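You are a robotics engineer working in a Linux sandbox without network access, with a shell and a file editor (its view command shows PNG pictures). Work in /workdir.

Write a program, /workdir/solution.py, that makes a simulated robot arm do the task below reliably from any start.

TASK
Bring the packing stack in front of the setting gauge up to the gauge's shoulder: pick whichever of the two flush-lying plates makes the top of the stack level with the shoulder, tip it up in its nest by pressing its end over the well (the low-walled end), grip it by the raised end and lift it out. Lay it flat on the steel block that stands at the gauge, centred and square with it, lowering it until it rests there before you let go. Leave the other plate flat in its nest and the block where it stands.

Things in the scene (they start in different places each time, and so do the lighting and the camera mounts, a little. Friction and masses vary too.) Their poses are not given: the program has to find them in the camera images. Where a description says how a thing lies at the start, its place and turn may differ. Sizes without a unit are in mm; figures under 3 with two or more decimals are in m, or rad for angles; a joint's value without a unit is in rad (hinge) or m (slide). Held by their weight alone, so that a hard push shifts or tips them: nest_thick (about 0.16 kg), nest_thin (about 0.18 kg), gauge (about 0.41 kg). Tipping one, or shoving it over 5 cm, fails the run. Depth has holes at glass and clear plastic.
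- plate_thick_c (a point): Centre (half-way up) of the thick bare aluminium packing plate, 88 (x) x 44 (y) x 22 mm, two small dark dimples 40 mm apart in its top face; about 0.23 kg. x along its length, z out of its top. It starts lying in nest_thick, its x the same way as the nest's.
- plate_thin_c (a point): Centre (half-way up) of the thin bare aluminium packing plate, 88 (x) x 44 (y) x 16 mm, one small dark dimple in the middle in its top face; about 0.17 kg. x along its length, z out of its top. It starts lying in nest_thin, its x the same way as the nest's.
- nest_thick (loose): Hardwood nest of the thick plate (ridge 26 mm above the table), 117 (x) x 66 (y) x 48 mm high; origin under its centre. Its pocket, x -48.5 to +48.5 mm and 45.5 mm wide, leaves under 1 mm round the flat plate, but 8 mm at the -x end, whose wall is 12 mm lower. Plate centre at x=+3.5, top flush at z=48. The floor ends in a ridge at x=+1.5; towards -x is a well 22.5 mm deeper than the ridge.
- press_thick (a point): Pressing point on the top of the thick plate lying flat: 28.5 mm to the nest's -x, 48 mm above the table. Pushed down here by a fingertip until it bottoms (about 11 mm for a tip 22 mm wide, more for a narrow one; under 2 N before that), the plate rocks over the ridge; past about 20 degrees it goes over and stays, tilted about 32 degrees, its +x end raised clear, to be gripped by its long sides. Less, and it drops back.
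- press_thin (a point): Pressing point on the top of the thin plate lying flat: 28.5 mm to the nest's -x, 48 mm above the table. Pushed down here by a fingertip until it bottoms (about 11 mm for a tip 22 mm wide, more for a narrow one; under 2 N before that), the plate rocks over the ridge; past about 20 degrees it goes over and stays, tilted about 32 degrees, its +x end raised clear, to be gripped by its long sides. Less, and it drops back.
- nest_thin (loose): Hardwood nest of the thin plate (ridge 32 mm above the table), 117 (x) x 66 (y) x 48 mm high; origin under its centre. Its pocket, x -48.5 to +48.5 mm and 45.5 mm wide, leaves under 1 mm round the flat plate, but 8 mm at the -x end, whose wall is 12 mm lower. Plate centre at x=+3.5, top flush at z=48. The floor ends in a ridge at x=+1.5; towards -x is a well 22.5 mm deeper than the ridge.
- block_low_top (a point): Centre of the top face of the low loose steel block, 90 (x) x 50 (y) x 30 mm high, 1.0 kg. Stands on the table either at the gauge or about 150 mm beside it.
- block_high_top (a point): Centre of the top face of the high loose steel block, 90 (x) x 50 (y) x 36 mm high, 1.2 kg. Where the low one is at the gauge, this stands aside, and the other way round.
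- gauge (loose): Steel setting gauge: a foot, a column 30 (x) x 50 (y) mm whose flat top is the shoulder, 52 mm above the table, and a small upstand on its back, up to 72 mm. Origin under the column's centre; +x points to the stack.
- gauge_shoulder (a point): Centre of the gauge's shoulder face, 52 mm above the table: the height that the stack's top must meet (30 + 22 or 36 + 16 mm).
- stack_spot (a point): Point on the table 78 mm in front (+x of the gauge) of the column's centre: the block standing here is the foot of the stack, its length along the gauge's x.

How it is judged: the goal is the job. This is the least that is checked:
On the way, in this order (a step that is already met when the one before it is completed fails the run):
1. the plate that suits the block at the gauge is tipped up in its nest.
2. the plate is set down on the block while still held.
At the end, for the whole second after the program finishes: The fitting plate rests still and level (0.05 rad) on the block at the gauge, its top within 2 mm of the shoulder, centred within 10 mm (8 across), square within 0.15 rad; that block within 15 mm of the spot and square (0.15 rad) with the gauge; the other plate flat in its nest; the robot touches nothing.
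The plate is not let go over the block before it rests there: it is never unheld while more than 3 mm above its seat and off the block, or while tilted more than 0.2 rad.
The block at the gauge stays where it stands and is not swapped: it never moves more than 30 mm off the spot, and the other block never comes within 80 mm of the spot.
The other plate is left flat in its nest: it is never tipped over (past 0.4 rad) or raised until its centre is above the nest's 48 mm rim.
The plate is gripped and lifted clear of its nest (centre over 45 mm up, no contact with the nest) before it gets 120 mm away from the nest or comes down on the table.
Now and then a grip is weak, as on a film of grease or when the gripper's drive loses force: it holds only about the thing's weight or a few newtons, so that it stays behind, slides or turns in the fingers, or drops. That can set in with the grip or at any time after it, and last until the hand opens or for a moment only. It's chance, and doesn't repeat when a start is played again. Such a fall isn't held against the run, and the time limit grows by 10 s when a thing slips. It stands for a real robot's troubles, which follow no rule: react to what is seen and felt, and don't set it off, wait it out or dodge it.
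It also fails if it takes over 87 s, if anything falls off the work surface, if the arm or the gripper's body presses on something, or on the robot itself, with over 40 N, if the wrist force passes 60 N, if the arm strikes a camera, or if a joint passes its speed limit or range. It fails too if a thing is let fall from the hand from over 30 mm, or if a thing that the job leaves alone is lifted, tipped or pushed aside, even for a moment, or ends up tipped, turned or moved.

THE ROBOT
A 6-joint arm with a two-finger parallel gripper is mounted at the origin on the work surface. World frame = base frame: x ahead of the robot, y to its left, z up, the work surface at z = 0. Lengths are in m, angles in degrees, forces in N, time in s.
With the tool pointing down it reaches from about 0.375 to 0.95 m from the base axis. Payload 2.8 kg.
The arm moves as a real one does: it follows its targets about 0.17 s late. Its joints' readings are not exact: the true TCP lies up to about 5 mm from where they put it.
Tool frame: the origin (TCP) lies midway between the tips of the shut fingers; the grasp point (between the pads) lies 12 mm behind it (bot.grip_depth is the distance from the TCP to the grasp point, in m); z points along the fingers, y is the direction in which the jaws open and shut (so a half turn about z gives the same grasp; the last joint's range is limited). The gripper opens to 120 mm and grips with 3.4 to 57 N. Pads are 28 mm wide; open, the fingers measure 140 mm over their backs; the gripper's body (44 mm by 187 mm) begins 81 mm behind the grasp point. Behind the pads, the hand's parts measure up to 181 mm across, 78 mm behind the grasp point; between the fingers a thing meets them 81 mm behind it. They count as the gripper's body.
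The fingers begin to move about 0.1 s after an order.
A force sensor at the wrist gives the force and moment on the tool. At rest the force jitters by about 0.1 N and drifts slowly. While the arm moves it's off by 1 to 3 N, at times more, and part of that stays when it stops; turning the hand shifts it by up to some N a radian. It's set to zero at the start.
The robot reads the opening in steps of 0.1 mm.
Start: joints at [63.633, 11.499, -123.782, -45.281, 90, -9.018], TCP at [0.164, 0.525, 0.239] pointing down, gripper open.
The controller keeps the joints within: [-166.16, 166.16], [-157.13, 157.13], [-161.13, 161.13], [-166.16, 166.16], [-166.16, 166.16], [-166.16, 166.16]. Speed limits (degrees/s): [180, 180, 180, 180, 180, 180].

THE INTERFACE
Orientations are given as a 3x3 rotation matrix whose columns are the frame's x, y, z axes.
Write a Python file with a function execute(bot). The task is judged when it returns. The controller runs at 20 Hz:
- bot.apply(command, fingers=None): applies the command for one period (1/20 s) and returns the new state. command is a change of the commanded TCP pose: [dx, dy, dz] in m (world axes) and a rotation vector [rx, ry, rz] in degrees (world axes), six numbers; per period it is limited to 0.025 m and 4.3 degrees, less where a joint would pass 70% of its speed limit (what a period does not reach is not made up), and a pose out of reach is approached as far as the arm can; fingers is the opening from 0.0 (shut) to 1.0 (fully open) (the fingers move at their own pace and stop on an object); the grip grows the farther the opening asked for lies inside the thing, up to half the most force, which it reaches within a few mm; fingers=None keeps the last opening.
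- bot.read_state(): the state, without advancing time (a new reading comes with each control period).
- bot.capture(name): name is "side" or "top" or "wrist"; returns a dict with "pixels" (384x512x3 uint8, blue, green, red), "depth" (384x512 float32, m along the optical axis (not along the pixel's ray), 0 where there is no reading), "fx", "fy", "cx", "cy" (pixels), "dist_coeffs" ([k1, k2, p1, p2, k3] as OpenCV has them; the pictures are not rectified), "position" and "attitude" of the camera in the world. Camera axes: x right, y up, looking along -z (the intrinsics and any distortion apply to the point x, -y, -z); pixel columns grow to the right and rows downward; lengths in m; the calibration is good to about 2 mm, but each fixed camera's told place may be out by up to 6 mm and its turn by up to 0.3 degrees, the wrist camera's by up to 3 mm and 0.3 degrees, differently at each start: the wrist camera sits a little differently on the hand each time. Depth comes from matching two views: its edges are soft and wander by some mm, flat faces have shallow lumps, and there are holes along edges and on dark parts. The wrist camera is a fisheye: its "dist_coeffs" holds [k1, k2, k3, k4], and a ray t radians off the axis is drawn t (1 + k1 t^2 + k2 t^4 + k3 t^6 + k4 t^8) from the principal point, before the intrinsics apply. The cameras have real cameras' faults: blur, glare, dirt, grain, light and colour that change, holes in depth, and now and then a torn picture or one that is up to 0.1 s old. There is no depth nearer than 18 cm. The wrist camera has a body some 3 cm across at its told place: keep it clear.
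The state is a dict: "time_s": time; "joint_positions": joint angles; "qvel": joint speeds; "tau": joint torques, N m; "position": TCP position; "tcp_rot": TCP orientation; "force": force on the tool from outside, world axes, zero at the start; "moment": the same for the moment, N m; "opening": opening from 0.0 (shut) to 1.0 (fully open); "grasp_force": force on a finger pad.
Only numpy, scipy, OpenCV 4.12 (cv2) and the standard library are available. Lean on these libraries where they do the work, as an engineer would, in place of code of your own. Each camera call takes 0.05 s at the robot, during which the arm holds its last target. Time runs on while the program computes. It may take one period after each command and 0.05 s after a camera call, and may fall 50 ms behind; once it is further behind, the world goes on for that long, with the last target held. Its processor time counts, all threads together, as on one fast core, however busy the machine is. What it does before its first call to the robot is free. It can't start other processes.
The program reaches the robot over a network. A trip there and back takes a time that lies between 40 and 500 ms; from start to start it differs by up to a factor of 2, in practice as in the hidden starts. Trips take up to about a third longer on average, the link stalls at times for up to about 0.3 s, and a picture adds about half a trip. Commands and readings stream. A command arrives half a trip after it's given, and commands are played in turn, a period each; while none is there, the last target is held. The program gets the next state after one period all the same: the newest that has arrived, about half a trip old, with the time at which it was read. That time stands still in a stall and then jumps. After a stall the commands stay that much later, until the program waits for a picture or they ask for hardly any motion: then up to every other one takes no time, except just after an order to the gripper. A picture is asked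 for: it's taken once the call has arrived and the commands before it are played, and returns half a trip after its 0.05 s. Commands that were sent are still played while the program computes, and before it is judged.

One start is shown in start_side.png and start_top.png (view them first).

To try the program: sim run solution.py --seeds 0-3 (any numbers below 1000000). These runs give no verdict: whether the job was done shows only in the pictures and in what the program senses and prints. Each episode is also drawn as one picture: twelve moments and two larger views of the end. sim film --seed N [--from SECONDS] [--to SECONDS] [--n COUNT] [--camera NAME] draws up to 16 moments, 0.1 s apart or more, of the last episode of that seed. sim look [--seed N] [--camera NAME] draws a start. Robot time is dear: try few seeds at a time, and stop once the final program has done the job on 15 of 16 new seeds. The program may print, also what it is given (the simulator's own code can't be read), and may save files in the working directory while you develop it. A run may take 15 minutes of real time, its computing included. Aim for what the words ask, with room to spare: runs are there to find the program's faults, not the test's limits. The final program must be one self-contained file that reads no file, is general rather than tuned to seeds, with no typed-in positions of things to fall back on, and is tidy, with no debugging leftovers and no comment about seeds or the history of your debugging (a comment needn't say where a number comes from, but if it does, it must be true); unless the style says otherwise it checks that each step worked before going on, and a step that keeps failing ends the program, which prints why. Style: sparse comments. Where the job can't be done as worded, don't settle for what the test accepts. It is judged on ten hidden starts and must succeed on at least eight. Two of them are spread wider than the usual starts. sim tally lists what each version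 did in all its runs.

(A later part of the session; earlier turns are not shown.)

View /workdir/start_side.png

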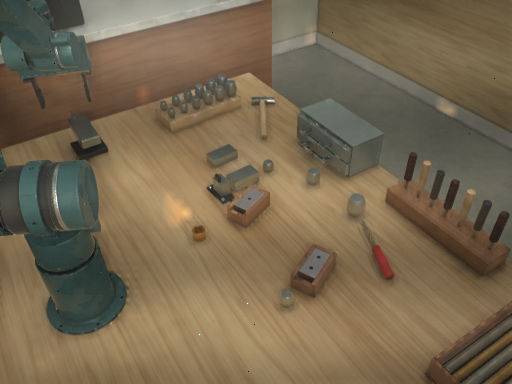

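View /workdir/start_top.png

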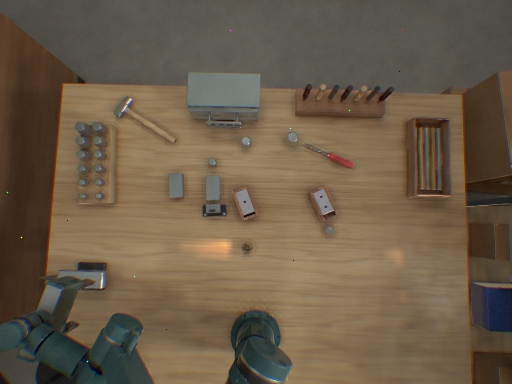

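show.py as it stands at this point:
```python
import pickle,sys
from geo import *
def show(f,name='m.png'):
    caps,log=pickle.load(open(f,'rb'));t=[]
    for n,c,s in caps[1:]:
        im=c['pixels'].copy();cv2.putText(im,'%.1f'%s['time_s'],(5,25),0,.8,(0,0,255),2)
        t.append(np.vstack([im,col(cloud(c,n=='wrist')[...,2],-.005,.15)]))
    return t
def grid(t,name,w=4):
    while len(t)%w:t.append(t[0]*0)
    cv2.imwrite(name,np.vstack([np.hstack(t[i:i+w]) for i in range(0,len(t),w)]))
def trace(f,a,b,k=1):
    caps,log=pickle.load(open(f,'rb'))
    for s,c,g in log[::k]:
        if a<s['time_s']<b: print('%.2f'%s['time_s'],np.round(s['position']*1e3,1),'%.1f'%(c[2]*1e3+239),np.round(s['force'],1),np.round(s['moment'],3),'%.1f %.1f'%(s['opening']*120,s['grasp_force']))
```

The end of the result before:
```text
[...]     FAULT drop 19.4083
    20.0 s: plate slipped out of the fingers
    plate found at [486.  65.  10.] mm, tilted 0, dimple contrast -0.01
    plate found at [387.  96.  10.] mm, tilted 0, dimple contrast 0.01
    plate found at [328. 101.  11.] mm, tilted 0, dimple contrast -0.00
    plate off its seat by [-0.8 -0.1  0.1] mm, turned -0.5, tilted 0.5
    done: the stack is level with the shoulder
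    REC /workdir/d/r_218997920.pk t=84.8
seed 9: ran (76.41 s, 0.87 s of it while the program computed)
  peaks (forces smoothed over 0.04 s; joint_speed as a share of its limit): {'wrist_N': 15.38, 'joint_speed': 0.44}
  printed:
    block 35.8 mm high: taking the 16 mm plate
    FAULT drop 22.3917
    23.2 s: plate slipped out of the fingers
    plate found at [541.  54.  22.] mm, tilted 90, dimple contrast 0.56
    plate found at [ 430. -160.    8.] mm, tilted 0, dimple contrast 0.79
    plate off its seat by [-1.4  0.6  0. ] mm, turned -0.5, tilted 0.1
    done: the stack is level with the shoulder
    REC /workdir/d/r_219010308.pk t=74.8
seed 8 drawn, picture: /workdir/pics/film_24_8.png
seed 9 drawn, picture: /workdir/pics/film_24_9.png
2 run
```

```bash
cd /workdir; sim film --seed 8 --from 30 --to 42 --n 16 --camera side; sim film --seed 9 --from 30 --to 54 --n 16 --camera wrist; sim film --seed 7 --from 26 --to 42 --n 16 --camera wrist;python3 -c "
from show import *
trace('d/r_218997920.pk',27,44,4);print();trace('d/r_218836515.pk',24.5,40,6)"
```

```text
picture: /workdir/pics/part_0_8.png
picture: /workdir/pics/part_1_9.png
picture: /workdir/pics/part_2_7.png
27.03 [515.6  73.    9.4] 10.1 [-0.4 -0.1  1.2] [-0.123 -0.131  0.049] 43.9 28.4
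27.15 [515.7  73.    9.4] 19.9 [-2.1 -0.2  2.4] [-0.177  0.329  0.001] 43.9 28.3
27.48 [516.1  73.2   9.4] 57.5 [-1.2  0.2  0. ] [-0.082 -0.039 -0.005] 43.9 28.3
27.63 [516.3  73.4   9.4] 104.4 [-0.6  0.1 -0.7] [-0.071 -0.196  0.031] 43.9 28.3
27.83 [515.6  73.8  11. ] 136.1 [ 0.3  1.3 -4. ] [ 0.205 -0.528 -0.039] 43.9 28.4
27.95 [517.3  73.7  23.5] 140.5 [ 0.   0.6 -2.7] [ 0.095 -0.573  0.025] 43.9 28.4
28.27 [516.1  73.8  86.2] 140.5 [-0.4 -0.5 -2.6] [ 0.109 -0.445 -0.003] 43.9 28.4
28.39 [517.1  73.8 112.5] 140.5 [-0.1  0.3 -2.5] [ 0.097 -0.454 -0.008] 43.9 28.4
28.59 [517.1  73.9 135.7] 140.3 [ 0.3  0.8 -1.8] [ 0.122 -0.415 -0.005] 43.9 28.4
28.79 [530.6  77.5 143. ] 135.6 [-0.5  0.2 -0.3] [ 0.109 -0.49   0.   ] 43.9 28.4
29.07 [573.3  90.  143.2] 125.1 [ 0.4  0.7 -2.9] [ 0.044 -0.538 -0.017] 43.9 28.4
29.24 [588.3  94.5 142.6] 109.9 [ 0.6  0.5 -2. ] [ 0.028 -0.529  0.002] 43.9 28.4
29.43 [589.9  95.8 138.5] 91.5 [-0.2  0.6 -1.8] [ 0.003 -0.49  -0.02 ] 43.9 28.4
29.59 [589.9  95.9 132.2] 71.9 [-0.2  0.9 -2.7] [ 0.009 -0.483 -0.   ] 43.9 28.4
29.79 [593.9  95.9 122.4] 53.0 [ 0.2  0.3 -1.4] [-0.014 -0.513 -0.009] 43.9 28.4
30.07 [591.9  96.   99.9] 36.9 [ 0.1  0.8 -1.3] [ 0.019 -0.469 -0.004] 43.9 28.4
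30.27 [591.2  96.   79.6] 25.1 [-0.9  0.  -2.2] [-0.013 -0.47  -0.016] 43.9 28.4
30.47 [591.1  96.1  61.1] 18.8 [-0.5  0.9 -1.6] [-0.009 -0.476 -0.014] 43.9 28.4
30.64 [591.   96.1  45.7] 18.0 [ 0.4  0.2 -2.2] [ 0.002 -0.49  -0.021] 43.9 28.4
30.87 [590.9  96.1  29.8] 18.0 [-0.2  1.  -2.7] [-0.015 -0.488 -0.012] 43.9 28.4
31.01 [590.6  96.1  22.9] 18.0 [-0.4  0.6 -2.6] [-0.006 -0.493 -0.008] 43.9 28.4
31.23 [590.3  96.1  18. ] 18.0 [-0.3  0.7 -2.2] [ 0.01  -0.485 -0.005] 43.9 28.4
31.45 [590.5  96.1  17.5] 17.6 [-0.1  0.5 -2.2] [-0.002 -0.478  0.005] 43.9 28.4
31.62 [590.4  96.1  17.4] 16.0 [ 0.   0.6 -2.1] [-0.006 -0.466  0.009] 43.9 28.4
31.75 [590.4  96.1  17.3] 14.8 [-0.1  0.6 -2. ] [-0.009 -0.476 -0.017] 43.9 28.4
32.01 [590.3  96.1  17.1] 13.2 [ 0.2  0.6 -2.3] [-0.01  -0.474  0.001] 43.9 28.4
32.27 [590.3  96.1  15.9] 12.3 [ 0.1  0.4 -2.1] [ 0.007 -0.475 -0.015] 43.9 28.4
32.46 [590.1  96.1  14.5] 11.9 [-0.2  0.5 -2.2] [-0.008 -0.483  0.004] 43.9 28.4
32.62 [590.   96.1  13.4] 11.5 [-0.2  0.6 -2.4] [-0.012 -0.479 -0.019] 43.9 28.4
32.85 [590.   96.1  11.6] 11.2 [-0.1  0.3 -2.6] [-0.003 -0.48  -0.018] 43.9 28.4
33.07 [590.8  96.1  11.4] 10.8 [-0.3  0.5 -2.2] [-0.003 -0.487 -0.01 ] 43.9 28.4
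33.25 [590.8  96.1  11.1] 10.5 [-0.   0.4 -2.2] [ 0.018 -0.469 -0.004] 43.9 28.4
33.42 [590.8  96.1  10.8] 10.1 [-0.2  0.6 -2.1] [ 0.008 -0.48   0.004] 43.9 28.4
33.65 [590.7  95.9  10.3] 9.7 [-0.1  0.4 -2. ] [-0.003 -0.457  0.006] 43.9 28.4
33.86 [591.2  96.   10.2] 9.4 [-0.2  0.4 -1.6] [-0.002 -0.383 -0.014] 43.9 28.4
34.07 [591.2  95.9   9.8] 9.0 [-0.5  0.3 -1.1] [-0.037 -0.273 -0.005] 43.9 28.3
34.23 [591.3  95.9   9.6] 8.7 [-0.4  0.4 -0.7] [-0.039 -0.234  0.016] 43.9 28.3
34.48 [591.4  95.9   9.2] 10.4 [-0.1  0.5  0.5] [-0.06  -0.147  0.013] 43.9 28.3
34.66 [591.4  95.9   9.1] 10.4 [-2.   0.7  4.5] [-0.093  0.504  0.009] 43.9 28.3
34.88 [591.4  95.9   9.1] 10.4 [-3.8  0.8  7.9] [-0.151  1.087  0.006] 43.9 28.3
35.03 [591.5  95.9   9.1] 12.0 [-3.7  0.7  7.8] [-0.16   1.067  0.007] 43.9 22.8
35.22 [591.5  95.9   9.1] 15.7 [-3.7  0.8  7.9] [-0.16   1.088 -0.011] 43.9 22.8
35.48 [591.5  95.9   9.1] 21.4 [-3.7  0.8  7.8] [-0.161  1.072 -0.   ] 43.9 22.8
35.67 [591.4  95.9   9.1] 28.7 [-3.6  0.7  7.9] [-0.152  1.059 -0.017] 43.9 22.8
35.85 [591.3  95.9   9.8] 37.1 [-0.7  0.3 -1.5] [-0.014 -0.224 -0.039] 43.9 22.8
36.07 [592.2  96.   18.9] 46.0 [-0.   0.4 -1.8] [ 0.025 -0.477 -0.023] 43.9 22.9
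36.23 [587.9  95.9  24.4] 54.4 [ 0.3  0.4 -1.6] [ 0.003 -0.49  -0.011] 43.9 22.9
36.45 [582.3  95.8  33.1] 61.3 [-0.1  0.4 -2.1] [-0.004 -0.471 -0.006] 43.9 22.9
36.55 [579.3  95.8  37.7] 65.0 [ 0.2  0.1 -2.6] [-0.007 -0.45  -0.003] 43.9 22.9
36.85 [564.3  95.5  51. ] 67.4 [-0.5  0.8 -2.8] [-0.003 -0.368 -0.019] 43.9 22.9
37.04 [550.5  95.9  58.5] 66.6 [-0.1  0.7 -1.6] [-0.001 -0.281 -0.004] 43.9 22.9
37.25 [532.4  96.2  64.4] 62.8 [-0.5  0.2 -1.3] [ 0.028 -0.206 -0.015] 43.9 22.8
37.42 [515.6  96.1  67.7] 56.8 [-0.4  1.4 -3.4] [-0.012 -0.076 -0.018] 43.9 22.9
37.63 [497.3  96.2  71.4] 49.4 [-0.6  1.1 -2.9] [ 0.004  0.024 -0.01 ] 43.9 22.9
37.83 [478.7  96.3  68.3] 41.6 [ 0.4  0.  -2.5] [-0.01   0.109 -0.01 ] 43.9 22.9
38.07 [459.9  96.3  61.5] 34.2 [ 0.1  1.1 -1.5] [ 0.006  0.225 -0.003] 43.9 22.9
38.26 [447.6  96.3  54.3] 28.0 [-0.5  0.7 -2.1] [ 0.01   0.275 -0.015] 43.9 22.9
38.39 [441.   96.3  49.1] 23.5 [ 1.   0.4 -0.9] [-0.017  0.145 -0.017] 43.9 22.8
38.63 [436.   96.   43.4] 21.3 [5.  0.5 7.3] [-0.024 -0.988 -0.015] 43.9 19.4
38.87 [429.3  96.2  34.9] 20.3 [4.5 0.1 4.9] [-0.019 -0.632 -0.008] 43.9 19.5
39.04 [423.8  96.   27.9] 20.3 [3.  0.7 3.6] [ 0.01  -0.409 -0.008] 43.9 19.6
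39.18 [420.6  96.   23.8] 20.3 [3.4 1.  3.1] [ 0.003 -0.372  0.001] 43.9 19.6
39.47 [417.5  96.   20.1] 20.3 [3.2 0.6 2.9] [-0.002 -0.331  0.002] 43.9 19.6
39.65 [416.6  96.   19.2] 20.3 [-0.8  0.  -1.6] [ 0.01  0.38 -0.01] 47.1 0.0
39.80 [417.1  96.1  19.1] 21.4 [-0.4  0.6 -0.1] [0.011 0.244 0.01 ] 61.3 0.0
40.08 [417.7  96.1  19.2] 45.3 [0.1 0.5 0.1] [-0.002  0.245  0.004] 62.0 0.0
40.27 [417.8  96.1  19.2] 85.9 [-0.   0.4  0.1] [ 0.001  0.256 -0.011] 62.0 0.0
40.46 [418.5  96.1  20.2] 116.2 [-1.1  0.7 -2.1] [0.015 0.376 0.003] 62.0 0.0
40.67 [419.2  95.9  33.2] 124.4 [ 0.1  0.4 -0.6] [0.01  0.287 0.018] 62.0 0.0
40.88 [419.9  95.9  68. ] 150.8 [ 1.5  0.4 -0.1] [ 0.016  0.268 -0.022] 62.0 0.0
41.05 [420.5  96.  100.9] 180.8 [-0.4  0.8  0.4] [-0.012  0.246 -0.006] 62.0 0.0
41.26 [419.2  95.9 118.9] 189.4 [-0.5  0.6 -0.9] [ 0.008  0.266 -0.019] 69.9 0.0
41.42 [413.5  95.8 127.8] 189.4 [-1.4  1.3 -0.8] [-0.014  0.297  0.004] 112.2 0.0
42.34 [416.1  91.2 177.5] 189.4 [-0.3  0.2  0.3] [-0.003  0.03  -0.001] 120.0 0.0
42.52 [416.9  91.  178. ] 189.4 [-0.1  0.2  0.1] [ 0.001  0.047 -0.003] 120.0 0.0
42.67 [417.1  91.  178.2] 189.4 [-0.   0.4 -0. ] [-0.005  0.047 -0.   ] 120.0 0.0
42.94 [417.3  91.  178.4] 189.4 [-0.1  0.4 -0.1] [ 0.004  0.048 -0.001] 120.0 0.0
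43.15 [417.3  91.  178.4] 189.4 [-0.1  0.5  0.1] [ 0.005  0.043 -0.012] 120.0 0.0
43.33 [417.4  91.  178.4] 189.4 [-0.   0.4 -0. ] [ 0.008  0.048 -0.001] 120.0 0.0
43.52 [417.4  91.  178.4] 189.4 [-0.   0.3  0. ] [-0.006  0.035 -0.011] 120.0 0.0
43.74 [417.4  91.  178.4] 189.4 [-0.1  0.4  0.1] [ 0.004  0.056 -0.013] 120.0 0.0
43.95 [417.4  91.  178.4] 189.4 [-0.1  0.4  0. ] [-0.004  0.054 -0.021] 120.0 0.0

24.60 [ 476.5 -276.   141. ] 140.5 [-0.8 -0.9 -2.8] [0.096 0.262 0.006] 43.6 28.5
24.90 [ 477.9 -231.3  140.3] 140.5 [-0.7 -1.3 -2.3] [ 0.047  0.203 -0.012] 43.6 28.5
25.20 [ 481.5 -167.6  140.4] 140.5 [-0.3 -0.4 -2.1] [ 0.051  0.115 -0.01 ] 43.6 28.5
25.51 [481.7 -85.2 137.9] 140.5 [ 0.3 -0.  -2.5] [ 0.075  0.087 -0.001] 43.6 28.5
25.73 [484.4 -20.9 137.6] 140.5 [ 0.3 -1.7 -2. ] [ 0.041 -0.062 -0.01 ] 43.6 28.5
25.99 [487.4  54.2 137.2] 140.5 [-0.5  0.3 -4.1] [ 0.052 -0.016 -0.018] 43.9 3.9
26.41 [494.8 167.7 141.2] 140.5 [-1.3  0.7 -1.8] [ 0.093 -0.184 -0.007] 43.9 3.1
26.72 [498.3 237.3 141.1] 140.5 [-0.9 -0.6 -2. ] [ 0.116 -0.242 -0.002] 43.9 3.0
26.94 [500.1 275.7 140.9] 140.5 [-0.1 -0.7 -3.2] [ 0.143 -0.337 -0.005] 43.9 3.0
28.11 [506.  317.6 140. ] 140.5 [-0.1 -0.4 -2.3] [ 0.1   -0.363 -0.004] 43.9 3.0
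29.26 [506.1 317.7 140. ] 140.5 [-0.1 -0.4 -2.3] [ 0.084 -0.372 -0.003] 43.9 3.0
29.61 [506.  317.7 140. ] 140.5 [-0.2 -0.3 -2.3] [ 0.095 -0.363  0.001] 43.9 3.0
29.89 [506.1 317.5 140. ] 140.1 [-0.2  1.8 -2.4] [ 0.345 -0.299 -0.067] 43.9 3.0
30.24 [509.5 264.6 139. ] 122.1 [ 0.8  0.6 -1.7] [ 0.099 -0.402 -0.024] 43.9 2.9
30.54 [512.9 216.9 139.4] 94.5 [ 0.2 -1.5 -2.7] [-0.118 -0.405  0.041] 43.9 2.9
30.82 [515.6 211.6 137.7] 84.5 [ 0.1 -0.3 -0.4] [ 0.027 -0.331 -0.001] 43.9 2.9
31.13 [513.5 210.4 107.8] 84.5 [ 0.2 -0.8 -1.8] [-0.015 -0.405 -0.008] 43.9 2.9
31.43 [513.  210.1  86.6] 84.5 [-0.  -0.2 -2.4] [-0.    -0.385  0.002] 43.9 2.9
31.73 [513.5 210.3  84.5] 84.5 [-0.1 -0.2 -2.2] [-0.034 -0.371  0.001] 43.9 2.9
32.02 [513.4 210.2  84.2] 82.8 [-0.2 -0.3 -2.2] [-0.008 -0.369  0.003] 43.9 2.9
32.30 [513.3 210.2  84. ] 78.7 [-0.1 -0.2 -2.2] [-0.015 -0.373  0.014] 43.9 2.9
32.60 [523.  210.4  82.9] 72.9 [-0.6 -0.2 -1. ] [ 0.09  -0.284 -0.01 ] 43.9 3.0
32.93 [543.1 210.   79.5] 66.0 [-0.5  0.  -1.8] [-0.016 -0.274 -0.002] 43.9 2.9
33.21 [556.1 210.1  76. ] 58.2 [-0.7 -0.3 -1.6] [ 0.02  -0.247 -0.011] 43.9 2.9
33.54 [570.7 210.2  69.3] 49.8 [ 0.1 -0.4 -1.8] [ 0.002 -0.231  0.003] 43.9 2.8
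33.82 [580.8 210.2  62.7] 41.0 [-1.1 -0.5 -0.9] [-0.002 -0.215 -0.004] 43.9 2.8
34.10 [589.4 210.1  55.1] 31.9 [-1.   0.  -0.9] [-0.001 -0.224 -0.01 ] 43.9 2.8
34.28 [593.7 210.1  49.9] 24.3 [-0.3 -0.2 -1. ] [ 0.012 -0.302 -0.006] 43.9 2.8
34.74 [602.  209.9  36.7] 15.1 [ 0.4  0.1 -0.9] [-0.004 -0.368 -0.001] 43.9 2.9
35.02 [605.3 210.1  29.5] 13.6 [ 0.1 -0.  -1.1] [-0.026 -0.32   0.003] 43.9 2.9
35.30 [608.  210.2  21.5] 13.6 [ 0.5 -0.4 -0.3] [-0.025 -0.48   0.007] 43.9 3.0
35.63 [609.3 210.4  14.6] 13.6 [0.2 0.5 1. ] [ 0.061 -0.276 -0.026] 46.0 0.0
35.84 [608.3 210.2  13.1] 18.2 [-0.4  0.   0.5] [-0.019 -0.251  0.004] 61.7 0.0
36.23 [608.5 210.2  13.1] 72.6 [-0.2 -0.5  0.2] [-0.015 -0.235 -0.004] 62.0 0.0
36.50 [608.6 210.2  13.1] 119.3 [-0.1 -0.3  0.2] [-0.018 -0.236  0.009] 62.0 0.0
36.83 [609.8 210.4  52.1] 137.5 [-1.5 -0.3  0.3] [-0.023 -0.196  0.004] 62.0 0.0
37.10 [607.8 210.   95.2] 177.3 [ 0.5 -0.8  1.3] [-0.018 -0.257  0.012] 62.0 0.0
37.43 [604.5 207.8 125.3] 188.6 [ 0.9  0.1 -0.6] [ 0.015 -0.311 -0.023] 97.5 0.0
38.62 [530.6 194.6 188.1] 187.6 [ 0.  -0.3  0.1] [ 0.001  0.015 -0.   ] 120.0 0.0
38.98 [530.5 194.7 188.1] 149.1 [ 0.  -0.2  0.1] [-0.008  0.024 -0.004] 120.0 0.0
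39.28 [530.5 194.7 188.1] 104.3 [ 0.2 -0.2  0.2] [-0.002 -0.001  0.005] 120.0 0.0
39.60 [537.  196.3 176.2] 96.2 [-1.1 -1.   0.2] [-0.015  0.033 -0.006] 63.6 0.0
39.88 [555.4 203.8 140.4] 75.9 [-0.5 -0.3 -0.1] [ 0.015 -0.145  0.008] 62.0 0.0
```

View /workdir/pics/part_0_8.png

View /workdir/pics/part_1_9.png

View /workdir/pics/part_2_7.png

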